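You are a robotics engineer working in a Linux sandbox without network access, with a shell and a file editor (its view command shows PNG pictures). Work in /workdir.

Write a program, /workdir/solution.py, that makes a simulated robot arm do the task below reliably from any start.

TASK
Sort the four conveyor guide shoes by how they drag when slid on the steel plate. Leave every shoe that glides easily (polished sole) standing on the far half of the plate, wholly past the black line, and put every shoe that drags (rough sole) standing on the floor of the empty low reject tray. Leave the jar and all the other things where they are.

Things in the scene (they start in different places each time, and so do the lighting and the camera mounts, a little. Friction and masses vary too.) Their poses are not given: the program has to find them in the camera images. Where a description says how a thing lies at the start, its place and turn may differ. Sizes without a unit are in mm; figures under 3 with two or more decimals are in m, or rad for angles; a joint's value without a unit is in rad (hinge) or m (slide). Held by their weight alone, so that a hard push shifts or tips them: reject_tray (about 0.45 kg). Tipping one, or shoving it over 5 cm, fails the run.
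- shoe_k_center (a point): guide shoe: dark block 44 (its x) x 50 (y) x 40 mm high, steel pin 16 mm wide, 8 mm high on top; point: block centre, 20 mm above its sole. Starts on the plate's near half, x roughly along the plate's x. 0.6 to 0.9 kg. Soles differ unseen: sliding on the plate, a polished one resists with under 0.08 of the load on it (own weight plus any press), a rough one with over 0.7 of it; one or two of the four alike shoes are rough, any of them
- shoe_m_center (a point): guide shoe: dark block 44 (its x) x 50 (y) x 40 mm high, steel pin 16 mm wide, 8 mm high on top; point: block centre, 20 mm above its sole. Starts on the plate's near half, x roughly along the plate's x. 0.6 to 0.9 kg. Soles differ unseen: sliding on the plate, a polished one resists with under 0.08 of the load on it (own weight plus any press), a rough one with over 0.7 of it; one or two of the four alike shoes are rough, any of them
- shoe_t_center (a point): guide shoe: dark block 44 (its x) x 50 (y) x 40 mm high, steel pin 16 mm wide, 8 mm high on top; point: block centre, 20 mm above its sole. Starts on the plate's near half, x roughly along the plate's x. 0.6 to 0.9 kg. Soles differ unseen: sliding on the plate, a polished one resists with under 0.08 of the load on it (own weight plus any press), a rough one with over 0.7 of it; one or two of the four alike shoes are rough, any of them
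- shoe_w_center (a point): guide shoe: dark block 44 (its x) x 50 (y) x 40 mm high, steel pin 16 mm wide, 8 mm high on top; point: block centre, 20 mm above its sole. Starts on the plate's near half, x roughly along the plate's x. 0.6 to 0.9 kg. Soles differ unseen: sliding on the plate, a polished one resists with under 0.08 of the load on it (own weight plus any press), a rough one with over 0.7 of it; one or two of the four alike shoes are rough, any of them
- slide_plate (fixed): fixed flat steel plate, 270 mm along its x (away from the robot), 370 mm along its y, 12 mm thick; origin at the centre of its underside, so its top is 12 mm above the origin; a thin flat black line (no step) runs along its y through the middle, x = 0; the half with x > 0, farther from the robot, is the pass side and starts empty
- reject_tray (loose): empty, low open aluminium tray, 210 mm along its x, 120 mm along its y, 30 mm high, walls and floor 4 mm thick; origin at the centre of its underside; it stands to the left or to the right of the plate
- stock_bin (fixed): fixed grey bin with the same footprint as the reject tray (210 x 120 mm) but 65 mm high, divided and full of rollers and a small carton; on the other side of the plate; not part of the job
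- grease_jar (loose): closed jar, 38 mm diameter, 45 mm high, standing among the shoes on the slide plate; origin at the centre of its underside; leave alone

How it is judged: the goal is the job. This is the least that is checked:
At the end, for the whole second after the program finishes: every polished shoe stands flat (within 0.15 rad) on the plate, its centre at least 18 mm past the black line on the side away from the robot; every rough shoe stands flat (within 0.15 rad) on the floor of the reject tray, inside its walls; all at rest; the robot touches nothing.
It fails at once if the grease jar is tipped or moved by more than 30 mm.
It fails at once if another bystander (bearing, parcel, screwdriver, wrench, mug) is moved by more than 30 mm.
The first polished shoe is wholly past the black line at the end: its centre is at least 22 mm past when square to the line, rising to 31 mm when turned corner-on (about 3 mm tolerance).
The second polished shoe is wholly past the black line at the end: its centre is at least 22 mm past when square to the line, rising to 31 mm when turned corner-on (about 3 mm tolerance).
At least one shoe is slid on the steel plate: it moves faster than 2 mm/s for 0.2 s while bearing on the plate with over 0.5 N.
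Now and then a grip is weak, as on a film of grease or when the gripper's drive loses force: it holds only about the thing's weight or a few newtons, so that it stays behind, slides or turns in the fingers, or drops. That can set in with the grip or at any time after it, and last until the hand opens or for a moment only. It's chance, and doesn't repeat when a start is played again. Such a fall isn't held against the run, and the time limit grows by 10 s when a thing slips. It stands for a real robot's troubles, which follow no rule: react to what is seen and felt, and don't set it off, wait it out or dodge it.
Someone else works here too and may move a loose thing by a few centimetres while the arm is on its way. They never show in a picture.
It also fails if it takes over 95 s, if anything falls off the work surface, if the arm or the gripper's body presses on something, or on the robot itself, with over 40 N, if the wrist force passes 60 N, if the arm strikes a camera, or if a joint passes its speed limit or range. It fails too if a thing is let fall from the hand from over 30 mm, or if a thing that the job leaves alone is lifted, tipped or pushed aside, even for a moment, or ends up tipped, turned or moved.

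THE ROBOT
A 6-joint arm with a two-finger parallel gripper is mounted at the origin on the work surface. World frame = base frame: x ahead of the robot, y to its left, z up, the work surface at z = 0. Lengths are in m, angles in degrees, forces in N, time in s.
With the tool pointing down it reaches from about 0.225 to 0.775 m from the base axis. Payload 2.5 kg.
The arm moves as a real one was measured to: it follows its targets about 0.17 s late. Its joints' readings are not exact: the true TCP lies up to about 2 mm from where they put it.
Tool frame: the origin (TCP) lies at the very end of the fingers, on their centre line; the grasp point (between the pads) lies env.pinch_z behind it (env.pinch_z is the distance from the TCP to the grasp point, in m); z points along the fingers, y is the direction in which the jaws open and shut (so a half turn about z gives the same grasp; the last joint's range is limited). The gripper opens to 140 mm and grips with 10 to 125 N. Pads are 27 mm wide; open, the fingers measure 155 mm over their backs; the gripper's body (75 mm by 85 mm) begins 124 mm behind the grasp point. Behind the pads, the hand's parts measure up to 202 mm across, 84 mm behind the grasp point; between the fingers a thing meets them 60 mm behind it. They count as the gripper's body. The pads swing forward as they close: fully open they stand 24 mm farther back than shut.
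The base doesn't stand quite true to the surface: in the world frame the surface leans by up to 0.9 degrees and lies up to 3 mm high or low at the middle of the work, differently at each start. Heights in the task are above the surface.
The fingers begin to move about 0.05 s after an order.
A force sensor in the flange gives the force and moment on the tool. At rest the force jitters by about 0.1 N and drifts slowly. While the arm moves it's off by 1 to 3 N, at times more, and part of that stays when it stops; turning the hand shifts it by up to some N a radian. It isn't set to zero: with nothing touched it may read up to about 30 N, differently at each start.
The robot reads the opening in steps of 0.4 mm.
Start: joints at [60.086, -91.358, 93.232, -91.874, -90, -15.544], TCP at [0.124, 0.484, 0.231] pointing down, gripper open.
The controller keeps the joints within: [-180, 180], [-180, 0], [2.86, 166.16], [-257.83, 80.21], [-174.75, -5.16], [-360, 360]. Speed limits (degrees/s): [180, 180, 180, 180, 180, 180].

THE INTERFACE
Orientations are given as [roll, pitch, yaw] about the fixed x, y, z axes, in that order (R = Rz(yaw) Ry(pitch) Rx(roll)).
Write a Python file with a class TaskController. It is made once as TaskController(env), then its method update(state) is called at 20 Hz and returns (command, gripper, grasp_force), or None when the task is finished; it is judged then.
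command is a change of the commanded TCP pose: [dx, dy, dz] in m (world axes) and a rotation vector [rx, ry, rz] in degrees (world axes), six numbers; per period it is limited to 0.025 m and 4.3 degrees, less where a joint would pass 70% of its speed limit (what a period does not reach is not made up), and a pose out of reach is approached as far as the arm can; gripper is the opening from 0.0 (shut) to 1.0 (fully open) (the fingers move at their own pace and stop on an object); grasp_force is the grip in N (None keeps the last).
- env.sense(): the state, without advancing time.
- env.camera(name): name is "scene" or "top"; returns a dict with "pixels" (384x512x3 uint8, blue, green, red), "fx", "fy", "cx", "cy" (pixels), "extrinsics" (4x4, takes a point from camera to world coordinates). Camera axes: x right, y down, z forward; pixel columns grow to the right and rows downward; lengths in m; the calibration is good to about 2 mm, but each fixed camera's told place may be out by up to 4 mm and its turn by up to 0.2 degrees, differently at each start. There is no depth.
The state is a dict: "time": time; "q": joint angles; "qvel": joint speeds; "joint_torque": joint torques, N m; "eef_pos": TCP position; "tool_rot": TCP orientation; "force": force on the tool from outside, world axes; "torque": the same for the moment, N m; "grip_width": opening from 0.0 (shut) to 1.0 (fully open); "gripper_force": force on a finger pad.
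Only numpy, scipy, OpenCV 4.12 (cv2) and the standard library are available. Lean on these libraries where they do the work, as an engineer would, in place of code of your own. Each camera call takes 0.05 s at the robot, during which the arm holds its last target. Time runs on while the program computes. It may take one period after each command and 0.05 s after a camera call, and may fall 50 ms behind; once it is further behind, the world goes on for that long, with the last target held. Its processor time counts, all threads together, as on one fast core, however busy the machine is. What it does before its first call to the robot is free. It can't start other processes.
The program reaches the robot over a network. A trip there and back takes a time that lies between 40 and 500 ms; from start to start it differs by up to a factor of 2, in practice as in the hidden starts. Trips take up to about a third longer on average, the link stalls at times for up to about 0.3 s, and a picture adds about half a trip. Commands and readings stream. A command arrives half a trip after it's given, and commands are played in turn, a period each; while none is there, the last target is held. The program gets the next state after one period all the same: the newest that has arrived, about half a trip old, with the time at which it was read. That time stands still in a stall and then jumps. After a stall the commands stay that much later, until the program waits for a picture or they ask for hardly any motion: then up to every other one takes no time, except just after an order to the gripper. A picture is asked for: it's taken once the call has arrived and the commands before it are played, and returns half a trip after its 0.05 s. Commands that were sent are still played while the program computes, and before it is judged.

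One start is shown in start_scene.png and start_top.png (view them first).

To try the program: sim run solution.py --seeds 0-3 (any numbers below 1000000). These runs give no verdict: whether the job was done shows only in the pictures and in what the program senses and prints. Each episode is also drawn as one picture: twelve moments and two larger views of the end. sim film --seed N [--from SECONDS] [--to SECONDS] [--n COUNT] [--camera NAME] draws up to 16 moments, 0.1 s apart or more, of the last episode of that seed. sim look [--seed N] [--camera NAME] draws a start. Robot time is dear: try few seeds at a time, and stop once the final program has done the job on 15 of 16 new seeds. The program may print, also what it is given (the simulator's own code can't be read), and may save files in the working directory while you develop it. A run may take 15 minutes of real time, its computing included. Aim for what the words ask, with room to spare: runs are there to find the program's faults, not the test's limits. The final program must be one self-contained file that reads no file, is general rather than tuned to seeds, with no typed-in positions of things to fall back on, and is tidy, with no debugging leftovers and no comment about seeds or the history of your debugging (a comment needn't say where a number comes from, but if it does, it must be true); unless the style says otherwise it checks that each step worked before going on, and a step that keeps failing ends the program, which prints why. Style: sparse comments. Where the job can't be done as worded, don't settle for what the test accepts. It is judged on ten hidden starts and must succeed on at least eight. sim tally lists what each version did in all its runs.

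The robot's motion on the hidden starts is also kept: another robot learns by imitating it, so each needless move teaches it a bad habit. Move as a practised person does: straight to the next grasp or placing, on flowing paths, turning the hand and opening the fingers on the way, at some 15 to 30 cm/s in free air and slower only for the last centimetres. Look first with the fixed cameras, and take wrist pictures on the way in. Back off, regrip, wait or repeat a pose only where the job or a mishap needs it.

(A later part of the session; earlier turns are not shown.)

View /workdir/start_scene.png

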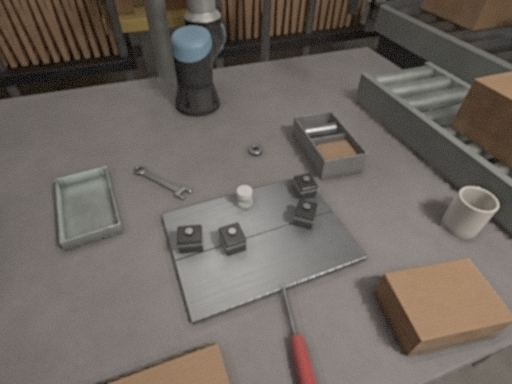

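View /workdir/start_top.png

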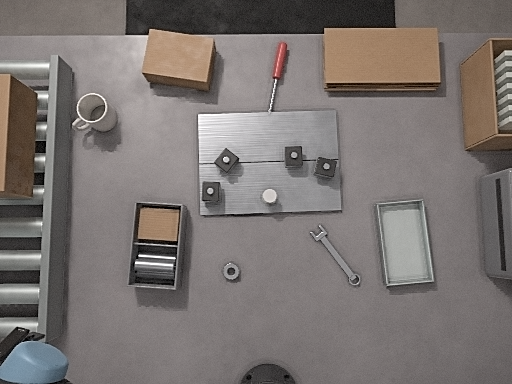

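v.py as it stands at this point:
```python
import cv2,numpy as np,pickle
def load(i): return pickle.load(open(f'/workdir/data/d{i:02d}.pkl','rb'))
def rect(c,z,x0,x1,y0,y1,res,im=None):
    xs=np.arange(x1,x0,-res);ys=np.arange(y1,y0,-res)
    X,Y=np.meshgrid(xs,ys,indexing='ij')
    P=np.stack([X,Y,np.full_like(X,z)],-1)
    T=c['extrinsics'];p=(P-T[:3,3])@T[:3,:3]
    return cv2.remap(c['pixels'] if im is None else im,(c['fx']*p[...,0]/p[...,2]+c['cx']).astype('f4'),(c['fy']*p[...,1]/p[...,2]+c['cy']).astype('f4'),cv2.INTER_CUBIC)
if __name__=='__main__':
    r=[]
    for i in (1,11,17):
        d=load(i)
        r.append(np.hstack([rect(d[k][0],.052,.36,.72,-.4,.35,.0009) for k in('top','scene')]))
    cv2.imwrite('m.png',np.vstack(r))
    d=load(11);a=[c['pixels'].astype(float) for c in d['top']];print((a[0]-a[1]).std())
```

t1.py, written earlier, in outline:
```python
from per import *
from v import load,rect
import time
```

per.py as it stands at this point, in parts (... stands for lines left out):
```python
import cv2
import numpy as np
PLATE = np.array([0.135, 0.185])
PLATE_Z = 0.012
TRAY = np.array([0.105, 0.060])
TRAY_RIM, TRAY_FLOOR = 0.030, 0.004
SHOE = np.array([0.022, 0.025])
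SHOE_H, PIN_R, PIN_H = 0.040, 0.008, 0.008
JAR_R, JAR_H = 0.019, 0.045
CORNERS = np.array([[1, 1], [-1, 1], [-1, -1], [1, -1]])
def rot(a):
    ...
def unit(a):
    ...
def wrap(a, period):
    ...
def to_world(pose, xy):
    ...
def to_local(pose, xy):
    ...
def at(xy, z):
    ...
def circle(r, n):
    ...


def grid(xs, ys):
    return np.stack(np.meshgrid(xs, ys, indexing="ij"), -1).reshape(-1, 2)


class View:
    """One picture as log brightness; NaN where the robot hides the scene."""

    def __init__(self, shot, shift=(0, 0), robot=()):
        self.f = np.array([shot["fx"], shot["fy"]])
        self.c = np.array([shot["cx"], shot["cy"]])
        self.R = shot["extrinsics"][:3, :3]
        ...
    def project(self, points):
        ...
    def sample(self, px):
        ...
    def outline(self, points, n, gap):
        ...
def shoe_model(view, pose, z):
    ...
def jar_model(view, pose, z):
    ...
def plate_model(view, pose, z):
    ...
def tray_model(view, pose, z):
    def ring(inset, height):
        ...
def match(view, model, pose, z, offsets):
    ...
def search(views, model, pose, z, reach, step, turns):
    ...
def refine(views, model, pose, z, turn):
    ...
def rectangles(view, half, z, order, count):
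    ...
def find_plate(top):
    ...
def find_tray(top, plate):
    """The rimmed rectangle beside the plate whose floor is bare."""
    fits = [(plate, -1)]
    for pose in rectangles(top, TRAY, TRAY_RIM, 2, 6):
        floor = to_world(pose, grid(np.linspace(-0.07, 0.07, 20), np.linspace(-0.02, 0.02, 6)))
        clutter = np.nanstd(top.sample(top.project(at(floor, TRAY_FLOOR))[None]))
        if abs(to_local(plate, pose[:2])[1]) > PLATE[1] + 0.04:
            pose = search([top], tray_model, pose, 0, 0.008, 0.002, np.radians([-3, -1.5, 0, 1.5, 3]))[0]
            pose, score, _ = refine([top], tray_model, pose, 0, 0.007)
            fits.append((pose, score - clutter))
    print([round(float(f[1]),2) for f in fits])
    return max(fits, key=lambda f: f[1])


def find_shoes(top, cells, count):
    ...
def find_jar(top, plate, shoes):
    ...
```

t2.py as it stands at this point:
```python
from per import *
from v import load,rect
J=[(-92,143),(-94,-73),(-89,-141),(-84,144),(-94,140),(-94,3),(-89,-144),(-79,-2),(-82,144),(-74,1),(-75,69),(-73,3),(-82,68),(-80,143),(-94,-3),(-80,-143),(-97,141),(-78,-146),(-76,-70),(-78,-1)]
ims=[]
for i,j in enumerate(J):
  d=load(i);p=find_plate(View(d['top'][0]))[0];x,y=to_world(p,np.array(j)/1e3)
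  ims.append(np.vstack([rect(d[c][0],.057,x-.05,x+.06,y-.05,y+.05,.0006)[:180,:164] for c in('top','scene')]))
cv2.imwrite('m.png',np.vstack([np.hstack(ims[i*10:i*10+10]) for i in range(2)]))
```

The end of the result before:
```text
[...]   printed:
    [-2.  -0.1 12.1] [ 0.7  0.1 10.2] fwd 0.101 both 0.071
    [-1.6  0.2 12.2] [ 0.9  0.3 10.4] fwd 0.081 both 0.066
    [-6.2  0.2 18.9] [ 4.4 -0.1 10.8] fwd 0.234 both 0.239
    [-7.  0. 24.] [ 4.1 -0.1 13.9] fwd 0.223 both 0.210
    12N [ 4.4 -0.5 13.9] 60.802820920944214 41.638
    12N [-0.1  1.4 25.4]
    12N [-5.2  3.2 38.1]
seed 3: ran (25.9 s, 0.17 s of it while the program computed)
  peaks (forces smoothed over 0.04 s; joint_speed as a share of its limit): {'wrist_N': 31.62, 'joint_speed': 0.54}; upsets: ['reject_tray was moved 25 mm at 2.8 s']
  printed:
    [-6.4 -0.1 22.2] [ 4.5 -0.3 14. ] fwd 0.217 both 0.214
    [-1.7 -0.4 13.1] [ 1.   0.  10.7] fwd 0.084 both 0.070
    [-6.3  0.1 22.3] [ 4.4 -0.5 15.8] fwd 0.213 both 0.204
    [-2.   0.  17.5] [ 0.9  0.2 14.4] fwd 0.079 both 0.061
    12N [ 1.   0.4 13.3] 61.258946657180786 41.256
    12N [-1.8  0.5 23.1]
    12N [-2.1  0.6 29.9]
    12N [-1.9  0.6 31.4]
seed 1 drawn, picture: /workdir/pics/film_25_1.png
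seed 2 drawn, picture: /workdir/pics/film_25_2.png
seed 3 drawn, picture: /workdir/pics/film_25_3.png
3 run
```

```bash
cd /workdir; cat > solution.py <<'E'
"""Sort guide shoes by their drag: grip each, press it on the plate and slide it.

One that glides is slid on past the line; one that drags is carried to the reject tray.
Lengths are in m and angles in rad. A pose is (x, y, yaw); a hand target is (x, y, z, yaw).
"""
from dataclasses import dataclass

import cv2
import numpy as np

PLATE, PLATE_Z = np.array([0.135, 0.185]), 0.012  # sizes in the plane are half sizes
TRAY, TRAY_RIM, TRAY_FLOOR = np.array([0.105, 0.060]), 0.030, 0.004
SHOE, SHOE_H, PIN_R, PIN_H = np.array([0.022, 0.025]), 0.040, 0.008, 0.008
JAR_R, JAR_H = 0.019, 0.045
SHOE_WEIGHT = 7.4
CORNERS = np.array([[1, 1], [-1, 1], [-1, -1], [1, -1]])

STROKE, PAD_HALF, FINGER, TOOL = 0.140, 0.0135, 0.009, 0.244
DH = [(0.1625, 0, np.pi / 2), (0, -0.425, 0), (0, -0.3922, 0),
      (0.1333, 0, np.pi / 2), (0.0997, 0, -np.pi / 2), (0.0996, 0, 0)]
LEAN = np.radians(0.9)

DT = 0.05
SPEED, ACCEL, YAW_ARM = 0.28, 0.8, 0.21
TEST_SPEED, GLIDE_SPEED = 0.045, 0.13
GRIP_Z = 0.015  # fingertips above the sole
CLEAR_Z = 0.070  # fingertips pass over all that stands on the plate
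LOOK_Z = 0.130  # the scene camera sees a shoe under the hand
GRIP_FORCE, PRESS, STIFFNESS = 70, 19.0, 15000.0
# Drag over load measures about 0.06 on polished soles and about 0.21 on rough ones.
DRAG_LIMIT, DRAG_DOUBT = 0.14, 0.03
MAX_MISHAPS = 4


class Failure(Exception):
    """The job can't go on."""


class Mishap(Exception):
    """A step went wrong and can be tried again."""


# Geometry

def rot(a):
    return np.array([[np.cos(a), -np.sin(a)], [np.sin(a), np.cos(a)]])


def unit(a):
    return np.array([np.cos(a), np.sin(a)])


def wrap(a, period):
    return (a + period / 2) % period - period / 2


def norm(v):
    return np.linalg.norm(v, axis=-1)


def to_world(pose, xy):
    return np.asarray(xy) @ rot(pose[2]).T + pose[:2]


def to_local(pose, xy):
    return (np.asarray(xy) - pose[:2]) @ rot(pose[2])


def inside(pose, half, xy):
    return np.all(np.abs(to_local(pose, xy)) < half, axis=-1)


def at(xy, z):
    xy = np.asarray(xy, float)
    return np.concatenate([xy, np.full(xy.shape[:-1] + (1,), z)], -1)


def circle(r, n):
    return r * unit(np.arange(n) * 2 * np.pi / n).T


def grid(xs, ys):
    return np.stack(np.meshgrid(xs, ys, indexing="ij"), -1).reshape(-1, 2)


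def bezier(*controls):
    u = np.linspace(0, 1, 50)[:, None]
    points = list(controls)
    while len(points) > 1:
        points = [a + (b - a) * u for a, b in zip(points, points[1:])]
    return points[0]


def timed(pieces, speed):
    """One hand target per period along the pieces, within the speed and acceleration limits."""
    points = np.vstack(pieces)
    metric = [1, 1, 1, YAW_ARM]
    points = points[np.append(True, norm(np.diff(points, axis=0) * metric) > 1e-7)]
    if len(points) < 3:
        return points[-1:]
    delta = np.diff(points, axis=0) * metric
    step = norm(delta)
    bend = norm(np.diff(delta / step[:, None], axis=0)) * 2 / (step[1:] + step[:-1])
    v2 = np.concatenate([[0], np.minimum(speed ** 2, 1.5 * ACCEL / (bend + 1e-6)), [0]])
    ramp = 2 * ACCEL * np.append(0, np.cumsum(step))
    v2 = np.minimum.accumulate(v2 - ramp) + ramp
    v = np.sqrt(np.abs(np.minimum.accumulate((v2 + ramp)[::-1])[::-1] - ramp))
    t = np.append(0, np.cumsum(2 * step / (v[1:] + v[:-1])))
    ticks = np.linspace(0, t[-1], int(t[-1] / DT) + 2)[1:]
    return np.stack([np.interp(ticks, t, column) for column in points.T], 1)


def robot_parts(state):
    """Point sets whose hulls cover the arm and the hand."""
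    frames = [np.diag([-1.0, -1, 1, 1])]
    for q, (d, a, twist) in zip(np.radians(state["q"]), DH):
        turn, link = np.eye(4), np.eye(4)
        turn[:2, :2], link[1:3, 1:3], link[:3, 3] = rot(q), rot(twist), (a, 0, d)
        frames.append(frames[-1] @ turn @ link)
    joint = [f[:3, 3] for f in frames]
    axis = [f[:3, 2] for f in frames]
    ring = at(circle(1, 8), 0)
    ball = np.vstack([np.roll(ring, k, 1) for k in range(3)])
    rods = [(joint[1] + 0.138 * axis[1], joint[2] + 0.138 * axis[1], 0.07), (joint[2], joint[3], 0.055),
            (joint[3] - 0.03 * axis[3], joint[4], 0.05), (joint[4] - 0.03 * axis[4], joint[5], 0.05),
            (joint[5] - 0.03 * axis[5], joint[6] + 0.07 * axis[6], 0.05)]
    parts = [np.vstack([a + r * ball, b + r * ball]) for a, b, r in rods]
    half = state["grip_width"] * STROKE / 2
    for side in (-1, 1):
        for xs, ys, zs in (((-0.017, 0.017), (half - 0.003, half + 0.013), (TOOL - 0.07, TOOL)),
                           ((-0.022, 0.022), (0, half + 0.035), (0.09, TOOL - 0.06))):
            box = np.array([(x, side * y, z) for x in xs for y in ys for z in zs])
            parts.append(box @ frames[6][:3, :3].T + joint[6])
    return parts


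# Vision

class View:
    """One picture as log brightness; NaN where the robot hides the scene."""

    def __init__(self, shot, shift, robot):
        self.f = np.array([shot["fx"], shot["fy"]])
        self.c = np.array([shot["cx"], shot["cy"]])
        self.R = shot["extrinsics"][:3, :3]
        self.eye = shot["extrinsics"][:3, 3] + at(shift, 0)
        grey = cv2.cvtColor(shot["pixels"], cv2.COLOR_BGR2GRAY).astype(np.float32)
        self.image = np.log(cv2.GaussianBlur(grey, (0, 0), 0.6) + 20)
        mask = np.zeros(grey.shape, np.uint8)
        for part in robot:
            cv2.fillConvexPoly(mask, cv2.convexHull(self.project(part).astype(np.int32)), 1)
        self.image[mask > 0] = np.nan

    def project(self, points):
        p = (points - self.eye) @ self.R
        return p[..., :2] / np.maximum(p[..., 2:], 0.05) * self.f + self.c

    def sample(self, px):
        return cv2.remap(self.image, px.astype(np.float32), None, cv2.INTER_LINEAR,
                         borderMode=cv2.BORDER_CONSTANT, borderValue=np.nan)

    def outline(self, points, n, gap):
        """Pixels just outside and just inside a convex body's outline."""
        hull = cv2.convexHull(self.project(points).astype(np.float32))[:, 0]
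        edge = np.roll(hull, -1, 0) - hull
        length = norm(edge)
        ends = np.cumsum(length)
        s = (np.arange(n) + 0.5) / n * ends[-1]
        i = np.searchsorted(ends, s)
        along = edge[i] / length[i, None]
        p = hull[i] + along * (s - ends[i] + length[i])[:, None]
        out = along[:, ::-1] * [gap, -gap]
        return p + out, p - out


# A model lists groups of pixel pairs: (brighter, darker, weight, usual contrast, whether the sign holds).

def shoe_model(view, pose, z):
    base = to_world(pose, CORNERS * SHOE)
    top = z + SHOE_H
    body = view.outline(np.vstack([at(base, z), at(base, top)]), 48, 1.1)
    pin = view.project(at(pose[:2] + circle(PIN_R - 0.003, 16), top + PIN_H))
    around = view.project(at(pose[:2] + circle(PIN_R + 0.004, 16), top + PIN_H))
    return [(*body, 0.65, 0.5, True), (pin, around, 0.35, 0.6, True)]


def jar_model(view, pose, z):
    outside, lid = view.outline(at(pose[:2] + circle(JAR_R, 20), z + JAR_H), 24, 1.3)
    face = view.project(at(pose[:2] + circle(JAR_R * 0.6, 24), z + JAR_H))
    return [(lid, outside, 0.4, 0.2, True), (lid, outside, 0.6, 0.15, False),
            (face, np.roll(face, 9, 0), -0.6, 0.15, False)]


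def plate_model(view, pose, z):
    edge = view.outline(at(to_world(pose, CORNERS * PLATE), z), 80, 0.9)
    ys = np.linspace(-1, 1, 30) * (PLATE[1] - 0.004)
    line = view.project(at(to_world(pose, grid([0, 0], ys)), z))
    beside = view.project(at(to_world(pose, grid([-0.005, 0.005], ys)), z))
    return [(*edge, 0.5, 0.2, False), (beside, line, 0.5, 0.3, True)]


def tray_model(view, pose, z):
    def ring(inset, height):
        return at(to_world(pose, CORNERS * (TRAY - inset)), z + height)
    body = view.outline(np.vstack([ring(0, 0), ring(0, TRAY_RIM)]), 60, 0.9)
    outside, within = view.outline(ring(0.002, TRAY_RIM), 60, 1.8)
    rim = (outside + within) / 2
    return [(*body, 0.2, 0.2, False), (rim, outside, 0.4, 0.2, True), (rim, within, 0.4, 0.2, True)]


def match(views, model, pose, z, offsets):
    """Score of the model at pose + each offset, and how many views' worth of it is in sight."""
    score, seen = 0, 0
    for view in views:
        moved = view.project(at(pose[:2] + offsets, z + 0.03)) - view.project(at(pose[:2], z + 0.03))
        moved = moved[:, None].astype(np.float32)
        for bright, dark, weight, contrast, signed in model(view, pose, z):
            d = view.sample(moved + bright.astype(np.float32)) - view.sample(moved + dark.astype(np.float32))
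            ok = np.isfinite(d)
            d = np.where(ok, d if signed else np.abs(d), 0)
            score = score + weight * (d / (contrast + np.abs(d))).mean(1)
            seen = seen + max(weight, 0) * ok.mean(1)
    return score / np.maximum(seen, 0.7), seen


def square(reach, step):
    ticks = np.arange(-round(reach / step), round(reach / step) + 1) * step
    return grid(ticks, ticks)


def search(views, model, pose, z, offsets, turns=(0,)):
    """The best pose among the offsets and turns (in degrees), and its score."""
    fits = []
    for turn in np.radians(turns):
        score = match(views, model, pose + [0, 0, turn], z, offsets)[0]
        fits.append((pose + at(offsets[score.argmax()], turn), score.max()))
    return max(fits, key=lambda fit: fit[1])


def refine(views, model, pose, z, turn):
    turns = np.unique(np.arange(-2, 3) * turn)
    pose = search(views, model, pose, z, square(0.003, 0.0015), turns)[0]
    return search(views, model, pose, z, square(0.001, 0.0005), turns / 3)


def rectangles(view, half, z, by_rim, cells_allowed, count):
    """Likely poses of a rectangle drawn by its edges or by a bright rim."""
    res = 0.0035
    xs, ys = np.arange(0.2, 0.85, res), np.arange(-0.6, 0.6, res)
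    cells = grid(xs, ys).reshape(len(xs), len(ys), 2)
    plan = view.sample(view.project(at(cells, z)))
    lines = []
    for axis in (0, 1):
        smooth = cv2.blur(plan, (5, 1) if axis == 0 else (1, 5))
        before, after = np.roll(smooth, 1, axis), np.roll(smooth, -1, axis)
        response = smooth - np.maximum(before, after) if by_rim else np.abs(after - before)
        response = np.clip(np.nan_to_num(response), 0, 0.05 if by_rim else 0.15)
        lines.append(cv2.GaussianBlur(response, (0, 0), 0.6))
    r = int(norm(half) / res) + 2
    yaws = np.radians(np.arange(-20, 21, 2))
    maps = []
    for yaw in yaws:
        c = np.round(CORNERS * half @ rot(yaw).T / res + r).astype(int)[:, ::-1]
        sides = np.zeros((2, 2 * r + 1, 2 * r + 1), np.float32)
        for i in range(4):
            cv2.line(sides[1 - i % 2], c[i], c[(i + 1) % 4], 1)
        maps.append(sum(cv2.filter2D(line, -1, k / k.sum()) for line, k in zip(lines, sides)))
    best, which = np.max(maps, 0) * cells_allowed(cells), np.argmax(maps, 0)
    poses = []
    for _ in range(count):
        i, j = np.unravel_index(best.argmax(), best.shape)
        poses.append(np.append(cells[i, j], yaws[which[i, j]]))
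        cv2.circle(best, (int(j), int(i)), 10, -1, -1)
    return poses


def find_plate(top):
    fits = []
    for pose in rectangles(top, PLATE, PLATE_Z, False, lambda cells: True, 3):
        pose = search([top], plate_model, pose, PLATE_Z, square(0.008, 0.002), (-1, 0, 1))[0]
        fits.append(refine([top], plate_model, pose, PLATE_Z, 0.3))
    return max(fits, key=lambda fit: fit[1])


def find_tray(top, plate):
    """The rimmed rectangle beside the plate whose floor is bare."""
    def beside(cells):
        return inside(plate, PLATE + (0.12, 0.3), cells) & ~inside(plate, PLATE + (1, 0.05), cells)
    fits = []
    for pose in rectangles(top, TRAY - 0.002, TRAY_RIM, True, beside, 5):
        pose = search([top], tray_model, pose, 0, square(0.006, 0.002), (-2, 0, 2))[0]
        pose, score = refine([top], tray_model, pose, 0, 0.5)
        floor = to_world(pose, grid(np.linspace(-0.07, 0.07, 20), np.linspace(-0.02, 0.02, 6)))
        fits.append((pose, score - np.nanstd(top.sample(top.project(at(floor, TRAY_FLOOR))[None]))))
    return max(fits, key=lambda fit: fit[1])


def plate_cells(plate, step):
    return to_world(plate, grid(*[np.arange(-h, h, step) for h in PLATE]))


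def find_shoes(top, plate):
    """The four best shoe fits among the bright spots on dark ground."""
    cells = plate_cells(plate, 0.002)
    z = PLATE_Z + SHOE_H + PIN_H
    centre = top.project(at(cells, z))[:, None]
    scale = top.f[0] / (top.eye[2] - z)
    pin = top.sample(centre + circle(0.003 * scale, 4)).mean(1)
    block = top.sample(centre + circle(0.015 * scale, 12)).max(1)
    contrast = np.nan_to_num(pin - block, nan=-1)
    fits = []
    for _ in range(6):
        xy = cells[contrast.argmax()]
        contrast[norm(cells - xy) < 0.035] = -1
        pose = search([top], shoe_model, at(xy, 0), PLATE_Z, square(0.002, 0.002), range(-90, 90, 10))[0]
        fits.append(refine([top], shoe_model, pose, PLATE_Z, 2.5))
    return sorted(fits, key=lambda fit: -fit[1])[:4]


def find_jar(views, plate, shoes):
    cells = plate_cells(plate, 0.003)
    cells = cells[norm(cells[:, None] - np.array(shoes)[:, :2]).min(1) > 0.038]
    pose = search(views, jar_model, plate, PLATE_Z, cells - plate[:2])[0]
    return refine(views, jar_model, pose, PLATE_Z, 0)


# Planning

@dataclass(eq=False)
class Thing:
    name: str
    model: object
    pose: np.ndarray
    z: float
    drag: float = None
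    mishaps: int = 0

    @property
    def rough(self):
        return self.drag is not None and self.drag > DRAG_LIMIT

    def distance(self, xy):
        if self.model is jar_model:
            return norm(xy - self.pose[:2]) - JAR_R
        d = np.abs(to_local(self.pose, xy)) - SHOE
        return norm(np.maximum(d, 0)) + np.minimum(d.max(-1), 0)


@dataclass
class Grasp:
    shoe: Thing
    xy: np.ndarray
    yaw: float
    width: float
    opening: float
    room: float
    lane_end: np.ndarray = None

    def fingers(self, opening):
        ys = np.array([opening / 2, opening / 2 + FINGER])
        return grid(np.linspace(-PAD_HALF, PAD_HALF, 3), np.append(ys, -ys)) @ rot(self.yaw).T

    def outline(self, opening):
        """Points on the shoe and the fingers, from the hand's centre."""
        shoe = to_world(self.shoe.pose, grid([-1, 0, 1], [-1, 0, 1]) * SHOE) - self.xy
        return np.vstack([shoe, self.fingers(opening)])


def clearance(things, centres, points):
    xy = np.asarray(centres)[..., None, :] + points
    return np.min([thing.distance(xy).min(-1) for thing in things], 0)


def grasps(shoe, others, hand_yaw):
    """For each pair of faces, the opening and the shift along the pads that leave most room."""
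    for quarter in (0, 1):
        yaw = hand_yaw + wrap(shoe.pose[2] + quarter * np.pi / 2 - hand_yaw, np.pi)
        if abs(yaw) > 4.4:
            yaw -= np.sign(yaw) * np.pi
        width = 2 * SHOE[1 - quarter]
        options = []
        for shift in (0, -0.004, 0.004):
            for gap in (0.016, 0.013, 0.010, 0.008):
                g = Grasp(shoe, shoe.pose[:2] + shift * unit(yaw), yaw, width, width + 2 * gap, gap)
                g.room = min(gap, clearance(others, g.xy, g.fingers(g.opening)) - 0.003) - abs(shift) / 2
                options.append(g)
        yield max(options, key=lambda g: g.room)


def pass_places(plate, grasp, others, waiting):
    """Places on the pass side, with a cost for being tight or in the way of the shoes still to come."""
    local = grid([0.062, 0.078, 0.094], np.linspace(-0.144, 0.144, 19))
    places = to_world(plate, local)
    room = clearance(others, places, grasp.outline(grasp.width + 0.02))
    cost = 15 * np.maximum(0.022 - room, 0) + 10 * (room < 0.008)
    for shoe in waiting:
        aside = local[:, 1] - to_local(plate, shoe.pose[:2])[1]
        cost += np.exp(-(aside / 0.055) ** 2) * (0.15 - local[:, 0])
    return places, cost


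def plan_lane(plate, grasp, others, waiting):
    """The best straight slide: to a place on the pass side, or else just far enough to feel the drag."""
    places, cost = pass_places(plate, grasp, others, waiting)
    ends = np.vstack([places, grasp.xy + circle(0.036, 16)])
    length = norm(ends - grasp.xy)
    cost = np.append(cost, np.full(16, 0.6)) + length + 10 * (length < 0.035)
    cost += 10 * ~inside(plate, PLATE - 0.036, ends)
    body = grasp.outline(grasp.width)
    lanes = grasp.xy + (ends - grasp.xy)[:, None] * (np.linspace(0, 1, 11)[:, None] ** 1.4)
    room = clearance(others, lanes, body)
    lost = np.maximum(np.minimum(room[:, 0], 0.018) - room.min(1), 0)
    cost += 20 * lost + 10 * (room.min(1) < np.minimum(room[:, 0] - 0.001, 0.010))
    return ends[cost.argmin()], cost.min()


# Control

class TaskController:
    def __init__(self, env):
        self.env = env
        self.shift = {"top": np.zeros(2), "scene": np.zeros(2)}
        self.state = self.target = self.tare = None
        self.plate = self.tray = self.jar = None
        self.shoes = []
        self.opening = STROKE
        self.fresh = True
        self.steps = self.job()

    def update(self, state):
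        self.fresh = self.state is None or state["time"] > self.state["time"]
        self.state = state
        if self.target is None:
            self.target = np.append(state["eef_pos"], np.radians(state["tool_rot"][2]))
        try:
            target = next(self.steps)
        except StopIteration:
            return None
        change, self.target = target - self.target, target
        return [*change[:3], 0, 0, np.degrees(change[3])], self.opening / STROKE, GRIP_FORCE

    @property
    def force(self):
        return self.state["force"] - self.tare

    @property
    def width(self):
        return self.state["grip_width"] * STROKE

    def job(self):
        try:
            self.survey()
            while True:
                if not self.waiting():
                    yield from self.follow([self.upright(LOOK_Z)])
                    self.track(self.views("scene", "top"))
                    if not self.waiting():
                        break
                yield from self.sort_next()
            rough = sum(shoe.rough for shoe in self.shoes)
            if rough not in (1, 2):
                raise Failure(f"{rough} shoes dragged, but one or two should")
            print(f"Done: {4 - rough} shoes past the line, {rough} in the tray.")
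        except Failure as failure:
            print(f"Stopped: {failure}.")
            yield from self.follow([self.upright(max(LOOK_Z, self.target[2]))])
        yield from self.hold(6)

    def sort_next(self):
        grasp = yield from self.approach()
        shoe = grasp.shoe
        try:
            yield from self.grip(grasp)
            if shoe.drag is None:
                yield from self.slide(grasp)
                print(f"{shoe.name}: drag {shoe.drag:.2f} of the load, {'rough' if shoe.rough else 'polished'}")
            if not self.sorted(shoe):
                yield from self.carry(grasp)
            yield from self.release(grasp)
        except Mishap as mishap:
            print(f"{shoe.name}: {mishap}")
            yield from self.release(grasp)
            self.count_mishap(shoe, mishap)
            yield from self.find_again(shoe)

    @staticmethod
    def count_mishap(shoe, why):
        shoe.mishaps += 1
        if shoe.mishaps > MAX_MISHAPS:
            raise Failure(f"{shoe.name} keeps going wrong: {why}")

    # What is where

    def views(self, *names):
        return [View(self.env.camera(name), self.shift[name], robot_parts(self.env.sense())) for name in names]

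    def survey(self):
        for _ in range(3):
            missing = self.find_all()
            if not missing:
                return
        raise Failure(f"can't find the {missing}")

    def find_all(self):
        top, scene = self.views("top", "scene")
        plate, score = find_plate(top)
        if score < 0.2:
            return "plate"
        shoes, scores = zip(*find_shoes(top, plate))
        if min(scores) < 0.22:
            return "four shoes"
        tray, score = find_tray(top, plate)
        if score < 0.12:
            return "tray"

        # Meet between the two cameras, trusting the slanting one less along its line of sight.
        offsets = square(0.016, 0.001)
        apart = offsets[sum(match([scene], shoe_model, s, PLATE_Z, offsets)[0] for s in shoes).argmax()]
        sight = (plate[:2] - scene.eye[:2]) / norm(plate[:2] - scene.eye[:2])
        shift = 0.5 * apart - 0.25 * (apart @ sight) * sight
        top.eye[:2] += shift
        scene.eye[:2] += shift - apart
        plate, tray, *shoes = [pose + at(shift, 0) for pose in (plate, tray, *shoes)]
        jar, score = find_jar([top, scene], plate, shoes)
        if score < 0.15:
            return "jar"
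        self.shift = {"top": shift, "scene": shift - apart}
        self.plate = plate
        self.tray = Thing("tray", tray_model, tray, 0)
        self.jar = Thing("jar", jar_model, jar, PLATE_Z)
        self.shoes = [Thing(f"shoe {i + 1}", shoe_model, pose, PLATE_Z) for i, pose in enumerate(shoes)]
        return None

    def others(self, thing):
        return [other for other in (*self.shoes, self.jar) if other is not thing]

    def ground(self, xy):
        if inside(self.plate, PLATE, xy):
            return PLATE_Z
        return TRAY_FLOOR if inside(self.tray.pose, TRAY, xy) else 0

    def sorted(self, shoe):
        if shoe.drag is None:
            return False
        corners = to_world(shoe.pose, CORNERS * SHOE)
        if shoe.rough:
            return inside(self.tray.pose, TRAY + 0.004, corners).all()
        return inside(self.plate, PLATE, shoe.pose[:2]) and to_local(self.plate, corners)[:, 0].min() > 0.008

    def waiting(self):
        return [shoe for shoe in self.shoes if not self.sorted(shoe)]

    def free_offsets(self, thing, reach):
        offsets = square(reach, 0.003)
        if thing is not self.tray:
            taken = np.array([other.pose[:2] for other in self.others(thing)])
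            offsets = offsets[norm((thing.pose[:2] + offsets)[:, None] - taken).min(1) > 0.036]
        return offsets

    def track(self, views, things=None):
        """Follow the things that are no longer where they were; returns them."""
        moved = []
        for thing in things or (*self.shoes, self.jar):
            model, pose, z = thing.model, thing.pose, thing.z
            if match(views, model, pose, z, np.zeros((1, 2)))[1][0] < 0.4:
                continue
            stay = search(views, model, pose, z, square(0.004, 0.002))[1]
            if stay > 0.3:
                continue
            turn = {shoe_model: 15, tray_model: 3, jar_model: 0}[model]
            turns = np.unique(np.arange(-1, 2) * turn)
            new, score = search(views, model, pose, z, self.free_offsets(thing, 0.054), turns)
            new = search(views, model, new, z, square(0.006, 0.002), np.unique(np.arange(-6, 7) * turn))[0]
            new, score = refine(views, model, new, z, turn / 4)
            if score > max(0.2, 1.3 * stay + 0.04) and norm(new[:2] - pose[:2]) > 0.006:
                print(f"{thing.name} has moved by {1000 * norm(new[:2] - pose[:2]):.0f} mm")
                thing.pose = new
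                moved.append(thing)
        return moved

    def find_again(self, shoe):
        """Look for a shoe that got away: from above it first, then with the arm out of the way."""
        above = self.upright(LOOK_Z)
        yield from self.follow([above])
        for aside in (False, True):
            if aside:
                x, y, _, yaw = self.target
                xy = max(np.hypot(x, y) - 0.2, 0.3) * unit(np.arctan2(y, x) - 0.3)
                yield from self.follow([bezier(self.target, np.array([*xy, 0.2, yaw]))])
                yield from self.hold(4)
            views = self.views("scene", "top")
            offsets = self.free_offsets(shoe, 0.12 if aside else 0.045)
            pose = search(views, shoe_model, shoe.pose, shoe.z, offsets, range(0, 90, 15))[0]
            z = self.ground(pose[:2])
            pose = search(views, shoe_model, pose, z, square(0.012, 0.002), range(0, 180, 10))[0]
            pose, score = refine(views, shoe_model, pose, z, 2.5)
            if score > 0.25:
                shoe.pose, shoe.z = pose, z
                return
        raise Failure(f"{shoe.name} is not seen standing anywhere near")

    # Motion

    def hold(self, periods):
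        for _ in range(periods):
            yield self.target

    def follow(self, pieces, speed=SPEED, check=None):
        for target in timed(pieces, speed):
            yield target
            if check:
                check()

    def upright(self, z):
        return bezier(self.target, np.array([*self.target[:2], z, self.target[3]]))

    def arrive(self, tolerance, check=None):
        for _ in range(30):
            if norm(self.state["eef_pos"] - self.target[:3]) < tolerance:
                return
            yield self.target
            if check:
                check()
        raise Mishap("the hand didn't reach its target")

    def check_free(self):
        if self.force[2] > 12 or norm(self.force[:2]) > 15:
            self.target = self.target.copy()
            raise Mishap("the hand met something")

    # The steps of the job

    def choose(self, candidates):
        waiting = self.waiting()
        options = []
        for shoe in candidates:
            others = self.others(shoe)
            for grasp in grasps(shoe, others, self.target[3]):
                cost = 40 * max(0.013 - grasp.room, 0) + 10 * (grasp.room < 0.004)
                cost += 0.05 * abs(grasp.yaw - self.target[3]) + 0.25 * norm(grasp.xy - self.target[:2])
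                if shoe.drag is None:
                    grasp.lane_end, lane_cost = plan_lane(self.plate, grasp, others,
                                                          [s for s in waiting if s is not shoe])
                    cost += lane_cost
                options.append((cost, grasp))
        cost, grasp = min(options, key=lambda option: option[0])
        if cost >= 10:
            raise Failure("no shoe has room to be gripped and slid")
        return grasp

    def approach(self):
        """Swing over the next shoe and check on the way in that nothing has moved."""
        grasp = self.choose(self.waiting())
        while True:
            end = np.array([*grasp.xy, LOOK_Z, grasp.yaw])
            rise = self.upright(max(CLEAR_Z, self.target[2]))
            start, up = rise[-1], np.array([0, 0, 1, 0])
            span = min(norm(end[:2] - start[:2]), 0.15)
            first = start + up * max(LOOK_Z - start[2], 0)
            for target in timed([rise, bezier(start, first, end + up * span / 6, end)], SPEED):
                if self.state["eef_pos"][2] > CLEAR_Z - 0.005:
                    self.opening = grasp.opening
                yield target
            self.opening = grasp.opening
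            if not self.track(self.views("scene")):
                return grasp
            self.count_mishap(grasp.shoe, "things keep moving")
            grasp = self.choose(self.waiting())

    def grip(self, grasp):
        shoe = grasp.shoe
        self.tare = self.state["force"]
        yield from self.follow([self.upright(shoe.z + GRIP_Z)], 0.18, self.check_free)
        yield from self.arrive(0.008, self.check_free)
        yield from self.close(grasp)
        self.track(self.views("top"), [self.tray])

    def close(self, grasp):
        self.opening = 0
        free = [self.state["force"]]
        for _ in range(25):
            yield self.target
            if self.width > grasp.width + 0.008:
                free.append(self.state["force"])
            elif self.state["gripper_force"] > 0.5 * GRIP_FORCE:
                break
        self.tare = np.median(free[-5:], 0)
        if not self.holding():
            raise Mishap(f"the fingers closed to {1000 * self.width:.0f} mm")
        jaw = unit(grasp.yaw + np.pi / 2)
        grasp.shoe.pose[:2] += jaw * (jaw @ (grasp.xy - grasp.shoe.pose[:2]))

    def holding(self):
        return 2 * SHOE[0] - 0.007 < self.width < 2 * SHOE[1] + 0.003

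    def press(self, grasp):
        """Press the gripped shoe on the plate; take a new grip if the fingers slide down it instead."""
        height = self.target[2]
        while True:
            yield self.target - [0, 0, max(PRESS - self.force[2], 0) / STIFFNESS, 0]
            for _ in range(16):
                yield self.target
                if self.force[2] > 0.55 * PRESS:
                    return
            print(f"{grasp.shoe.name}: the grip gives way under the press")
            self.count_mishap(grasp.shoe, "the grip is weak")
            yield from self.release(grasp)
            yield from self.follow([self.upright(height)])
            yield from self.close(grasp)

    def stroke(self, grasp, end, speed, load):
        """Next target of a slide towards end that keeps the press near load."""
        way = end - self.target[:2]
        step = way * min(1, speed * DT / max(norm(way), 1e-9))
        sink = (load - self.force[2]) / STIFFNESS * DT / 0.6 if self.fresh else 0
        grasp.shoe.pose[:2] += step
        return self.target + [*step, -sink, 0]

    def feel(self, grasp, end):
        """Drag over load in the first 2 cm of a slide towards end."""
        start = self.state["eef_pos"][:2]
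        way = (end - self.target[:2]) / norm(end - self.target[:2])
        forces = []
        for _ in range(50):
            yield self.stroke(grasp, end, TEST_SPEED, PRESS)
            gone = (self.state["eef_pos"][:2] - start) @ way
            if self.force[2] < 0.3 * PRESS or not self.holding():
                raise Mishap("the grip gave way in the slide")
            if gone > 0.004 and self.fresh:
                forces.append(self.force)
            if gone > 0.018 and len(forces) >= 4:
                force = np.mean(forces, 0)
                return -(force[:2] @ way) / (SHOE_WEIGHT + force[2])
        raise Mishap("the shoe didn't slide")

    def slide(self, grasp):
        shoe = grasp.shoe
        yield from self.press(grasp)
        drag = yield from self.feel(grasp, grasp.lane_end)
        if abs(drag - DRAG_LIMIT) < DRAG_DOUBT:
            # A stroke back cancels the sensor's offset.
            yield from self.arrive(0.003)
            drag = (drag + (yield from self.feel(grasp, grasp.xy))) / 2
        shoe.drag = drag
        if shoe.rough or to_local(self.plate, grasp.lane_end)[0] < 0.055:
            return
        speed = TEST_SPEED
        while (left := norm(grasp.lane_end - self.target[:2])) > 1e-6:
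            speed = min(speed + ACCEL * DT / 2, GLIDE_SPEED, np.sqrt(ACCEL * left))
            yield self.stroke(grasp, grasp.lane_end, speed, 2.0)
            self.check_grip()
        yield from self.arrive(0.006)

    def check_grip(self):
        if not self.holding():
            raise Mishap("slipped out of the fingers")

    def tray_place(self, shoe):
        """The hand's pose for the free place in the tray that is nearest to it."""
        places = to_world(self.tray.pose, grid([-0.043, 0.043], [0]))
        room = clearance(self.others(shoe), places, np.zeros((1, 2)))
        cost = norm(places - self.target[:2]) + 100 * np.maximum(0.058 - room, 0)
        return places[cost.argmin()], self.target[3] + wrap(self.tray.pose[2] - self.target[3], np.pi / 2)

    def carry_path(self, grasp, xy, yaw):
        """A low path to above xy that bends round what stands in the way, or else passes over it."""
        start, others = self.target, self.others(grasp.shoe)
        across = rot(np.pi / 2) @ (xy - start[:2]) / max(norm(xy - start[:2]), 1e-6)
        body = grasp.outline(grasp.width)
        options = []
        for bulge in np.linspace(-0.18, 0.18, 13):
            line = bezier(start[:2], (start[:2] + xy) / 2 + bulge * across, xy)
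            room = np.min([o.distance(line) for o in others], 0) - norm(body).max()
            over = clearance(others, line, body).min() < 0.01 or room[8:].min() < 0.01
            over_jar = self.jar.distance(line).min() < 0.04
            options.append((norm(np.diff(line, axis=0)).sum() + 0.06 * over + 0.15 * over_jar, over, line))
        _, over, line = min(options, key=lambda option: option[0])
        low = TRAY_RIM + GRIP_Z + 0.02
        high = PLATE_Z + SHOE_H + PIN_H + GRIP_Z + 0.016 if over else low
        u = np.linspace(0, 1, len(line))
        path = np.column_stack([line, np.full(len(u), high), start[3] + (yaw - start[3]) * u * u * (3 - 2 * u)])
        corner = min(np.searchsorted(np.cumsum(norm(np.diff(line, axis=0))), 0.035) + 1, len(u) // 2)
        rise = self.upright(max(high - (0.016 if over else 0.03), start[2]))
        return [rise, bezier(rise[-1], path[0], path[corner]), path[corner:]]

    def carry(self, grasp):
        shoe = grasp.shoe
        start = self.target
        sole = self.state["eef_pos"][2] - shoe.z
        held = to_local(start[[0, 1, 3]], shoe.pose[:2]), shoe.pose[2] - start[3]

        def check():
            self.check_grip()
            hand = np.append(self.state["eef_pos"][:2], np.radians(self.state["tool_rot"][2]))
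            shoe.pose = np.append(to_world(hand, held[0]), hand[2] + held[1])

        for _ in range(3):
            if shoe.rough:
                xy, yaw = self.tray_place(shoe)
            else:
                waiting = [s for s in self.waiting() if s is not shoe]
                places, cost = pass_places(self.plate, grasp, self.others(shoe), waiting)
                xy, yaw = places[(cost + norm(places - start[:2])).argmin()], start[3]
            yield from self.follow(self.carry_path(grasp, xy, yaw), check=check)
            if not shoe.rough or not self.track(self.views("top"), [self.tray]):
                break
        shoe.z = self.ground(xy)
        expected = shoe.z + sole
        doubt = LEAN * norm(xy - start[:2]) + 0.002
        yield from self.follow([self.upright(expected + doubt)], 0.12, check)
        yield from self.touch_down(expected - doubt - 0.003, check)

    def touch_down(self, lowest, check):
        """Creep down until the ground takes the weight; the short lead on the arm bounds the force."""
        for _ in range(100):
            z = self.state["eef_pos"][2]
            if self.force[2] > 1.5:
                return
            if z < lowest:
                break
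            yield np.array([*self.target[:2], min(self.target[2], z - 0.0024), self.target[3]])
            check()
        raise Mishap("felt no ground under it")

    def release(self, grasp):
        self.opening = min(grasp.opening, grasp.width + 0.018)
        yield np.append(self.target[:2], [max(self.target[2], self.state["eef_pos"][2]), self.target[3]])
        for _ in range(20):
            if self.width > self.opening - 0.012 and self.state["gripper_force"] < 1:
                return
            yield self.target
        raise Failure("the fingers don't open")
E
cat > off.py <<'E'
import sys,time,pickle,numpy as np,cv2
import solution as S
from v import load
from t1 import draw
import t1
t1.tray_model=S.tray_model
class Env:
    def __init__(s,d):s.d=d
    def camera(s,n):return s.d[n][0]
    def sense(s):return s.d['state']
for n in('find_plate','find_tray','find_jar'):
    def w(f,n=n):
        def g(*a):
            r=f(*a);print(n[5:],round(float(r[1]),2),end=' ');return r
        return g
    setattr(S,n,w(getattr(S,n)))
ims=[]
for i in range(20):
    d=load(i);c=S.TaskController(Env(d));t=time.process_time();c.survey();print('|',i,round(time.process_time()-t,2),(c.shift['top']*1e3).round(1),end=' ')
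    top,sc=c.views('top','scene')
    t=time.process_time();m=c.track([sc]);print('track',round(time.process_time()-t,3))
    im=cv2.resize(d['top'][0]['pixels'],None,fx=3,fy=3,interpolation=cv2.INTER_CUBIC)
    for th in c.shoes+[c.jar,c.tray]: draw(top,im,th.model,th.pose,th.z)
    c.target=np.array([.124,.484,.23,1.32])
    px=lambda p:tuple(((top.project(S.at(p,.05))+.5)*3).astype(int))
    for k in range(4):
        t=time.process_time();g=c.choose(c.waiting());t=time.process_time()-t
        print(f'   room {g.room*1e3:.0f} open {g.opening*1e3:.0f} len {S.norm(g.lane_end-g.xy)*1e3:.0f} x {S.to_local(c.plate,g.lane_end)[0]*1e3:.0f} t {t:.3f}',end='')
        cv2.line(im,px(g.xy),px(g.lane_end),(0,255,0),2);cv2.putText(im,str(k),px(g.lane_end),0,.8,(255,0,0),2)
        for p in g.fingers(g.opening):cv2.circle(im,px(g.xy+p),2,(0,255,255),-1)
        g.shoe.pose[:2]=g.lane_end;g.shoe.drag=.05;c.target=np.r_[g.lane_end,.03,g.yaw]
        if not c.sorted(g.shoe):print('CARRY');break
    print()
    cc=(top.project(S.at(c.plate[:2]*.68+.32*c.tray.pose[:2],0))*3).astype(int)
    ims.append(cv2.resize(im[cc[1]-210:cc[1]+210,cc[0]-360:cc[0]+360],None,fx=.65,fy=.65,interpolation=cv2.INTER_AREA))
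cv2.imwrite('m.png',np.vstack([np.hstack(ims[i*4:i*4+4]) for i in range(5)]))
E
OMP_NUM_THREADS=1 python off.py
```

```text
plate 0.51 tray 0.52 jar 0.61 | 0 1.62 [-0.8 -0.2] track 0.011
   room 16 open 82 len 75 x 62 t 0.169   room 16 open 76 len 54 x 62 t 0.125   room 16 open 82 len 123 x 62 t 0.083   room 16 open 82 len 139 x 62 t 0.042
plate 0.46 tray 0.55 jar 0.58 | 1 1.67 [1.4 1.2] track 0.018
   room 16 open 76 len 55 x 62 t 0.161   room 16 open 82 len 47 x 62 t 0.121   room 16 open 82 len 83 x 62 t 0.081   room 16 open 76 len 163 x 62 t 0.040
plate 0.49 tray 0.41 jar 0.5 | 2 1.5 [-1.6  0. ] track 0.075
   room 16 open 76 len 88 x 62 t 0.160   room 16 open 76 len 97 x 62 t 0.117   room 16 open 82 len 157 x 62 t 0.078   room 16 open 76 len 163 x 62 t 0.041
plate 0.5 tray 0.48 jar 0.52 | 3 1.54 [ 1.8 -1.7] track 0.016
   room 16 open 82 len 78 x 62 t 0.164   room 16 open 82 len 67 x 62 t 0.118   room 16 open 76 len 141 x 62 t 0.079   room 16 open 82 len 142 x 62 t 0.039
plate 0.39 tray 0.58 jar 0.61 | 4 1.65 [-0.6 -0.2] track 0.076
   room 16 open 76 len 63 x 62 t 0.166   room 16 open 76 len 77 x 78 t 0.123   room 16 open 82 len 80 x 62 t 0.081   room 16 open 76 len 173 x 78 t 0.042
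plate 0.41 tray 0.46 jar 0.69 | 5 1.52 [ 0.7 -0.7] track 0.076
   room 16 open 76 len 88 x 62 t 0.146   room 16 open 82 len 61 x 62 t 0.110   room 16 open 76 len 142 x 62 t 0.075   room 16 open 76 len 157 x 62 t 0.037
plate 0.51 tray 0.28 jar 0.56 | 6 1.56 [0.1 1.6] track 0.136
   room 16 open 76 len 60 x 62 t 0.162   room 16 open 76 len 121 x 62 t 0.121   room 13 open 70 len 84 x 78 t 0.080   room 16 open 82 len 36 x -50 t 0.039CARRY

plate 0.49 tray 0.39 jar 0.42 | 7 1.56 [-1.4 -0.5] track 0.013
   room 16 open 76 len 49 x 62 t 0.156   room 16 open 76 len 106 x 62 t 0.119   room 16 open 82 len 83 x 78 t 0.077   room 16 open 82 len 140 x 62 t 0.038
plate 0.51 tray 0.49 jar 0.6 | 8 1.61 [2.2 0.6] track 0.013
   room 16 open 82 len 41 x 62 t 0.161   room 16 open 76 len 70 x 62 t 0.124   room 16 open 82 len 85 x 94 t 0.081   room 16 open 82 len 148 x 62 t 0.046
plate 0.52 tray 0.52 jar 0.62 | 9 1.57 [-1.2 -1.7] track 0.017
   room 16 open 76 len 138 x 62 t 0.153   room 16 open 76 len 96 x 62 t 0.111   room 16 open 76 len 78 x 62 t 0.076   room 16 open 76 len 36 x -43 t 0.039CARRY

plate 0.45 tray 0.46 jar 0.43 | 10 1.57 [1.1 0.3] track 0.028
   room 16 open 82 len 61 x 62 t 0.144   room 16 open 76 len 121 x 62 t 0.108   room 16 open 76 len 66 x 78 t 0.072   room 16 open 76 len 36 x -46 t 0.036CARRY

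plate 0.56 tray 0.49 jar 0.61 | 11 1.52 [ 0.5 -2.3] track 0.013
   room 13 open 76 len 56 x 62 t 0.179   room 16 open 82 len 39 x 62 t 0.138   room 16 open 76 len 128 x 62 t 0.072   room 16 open 82 len 36 x -59 t 0.036CARRY

plate 0.52 tray 0.47 jar 0.55 | 12 1.55 [ 1.3 -2.2] track 0.013
   room 16 open 82 len 140 x 62 t 0.143   room 13 open 82 len 84 x 62 t 0.106   room 16 open 76 len 144 x 62 t 0.071   room 16 open 76 len 153 x 62 t 0.035
plate 0.53 tray 0.54 jar 0.43 | 13 1.54 [-1.9 -2.6] track 0.01
   room 16 open 82 len 42 x 62 t 0.152   room 16 open 82 len 51 x 62 t 0.097   room 16 open 76 len 108 x 62 t 0.076   room 16 open 76 len 36 x -41 t 0.036CARRY

plate 0.55 tray 0.49 jar 0.58 | 14 1.54 [-0.5 -1. ] track 0.251
   room 16 open 76 len 50 x 62 t 0.149   room 14 open 76 len 89 x 94 t 0.111   room 16 open 76 len 127 x 62 t 0.073   room 16 open 76 len 142 x 62 t 0.036
plate 0.56 tray 0.56 jar 0.42 | 15 1.48 [1.4 0. ] track 0.01
   room 16 open 82 len 78 x 62 t 0.144   room 16 open 76 len 71 x 62 t 0.109   room 16 open 76 len 123 x 62 t 0.073   room 16 open 76 len 159 x 62 t 0.035
plate 0.52 tray 0.14 jar 0.62 | 16 1.53 [2.4 2.5] track 0.012
   room 16 open 76 len 56 x 62 t 0.149   room 16 open 82 len 109 x 62 t 0.100   room 13 open 76 len 86 x 62 t 0.071   room 16 open 76 len 179 x 78 t 0.037
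plate 0.37 tray 0.52 jar 0.56 | 17 1.4 [1.7 0.1] track 0.011
   room 16 open 82 len 146 x 62 t 0.146   room 16 open 82 len 58 x 62 t 0.103   room 16 open 82 len 144 x 62 t 0.058   room 16 open 76 len 145 x 62 t 0.033
plate 0.52 tray 0.45 jar 0.46 | 18 1.49 [1.1 0.8] track 0.011
   room 16 open 76 len 68 x 62 t 0.140   room 16 open 82 len 156 x 62 t 0.107   room 16 open 82 len 93 x 62 t 0.075   room 16 open 76 len 141 x 62 t 0.042
plate 0.5 tray 0.45 jar 0.64 | 19 1.47 [-1.2 -1.7] track 0.13
   room 16 open 82 len 72 x 62 t 0.160   room 16 open 82 len 65 x 62 t 0.114   room 16 open 82 len 148 x 62 t 0.079   room 16 open 82 len 36 x -36 t 0.041CARRY
```

View /workdir/m.png

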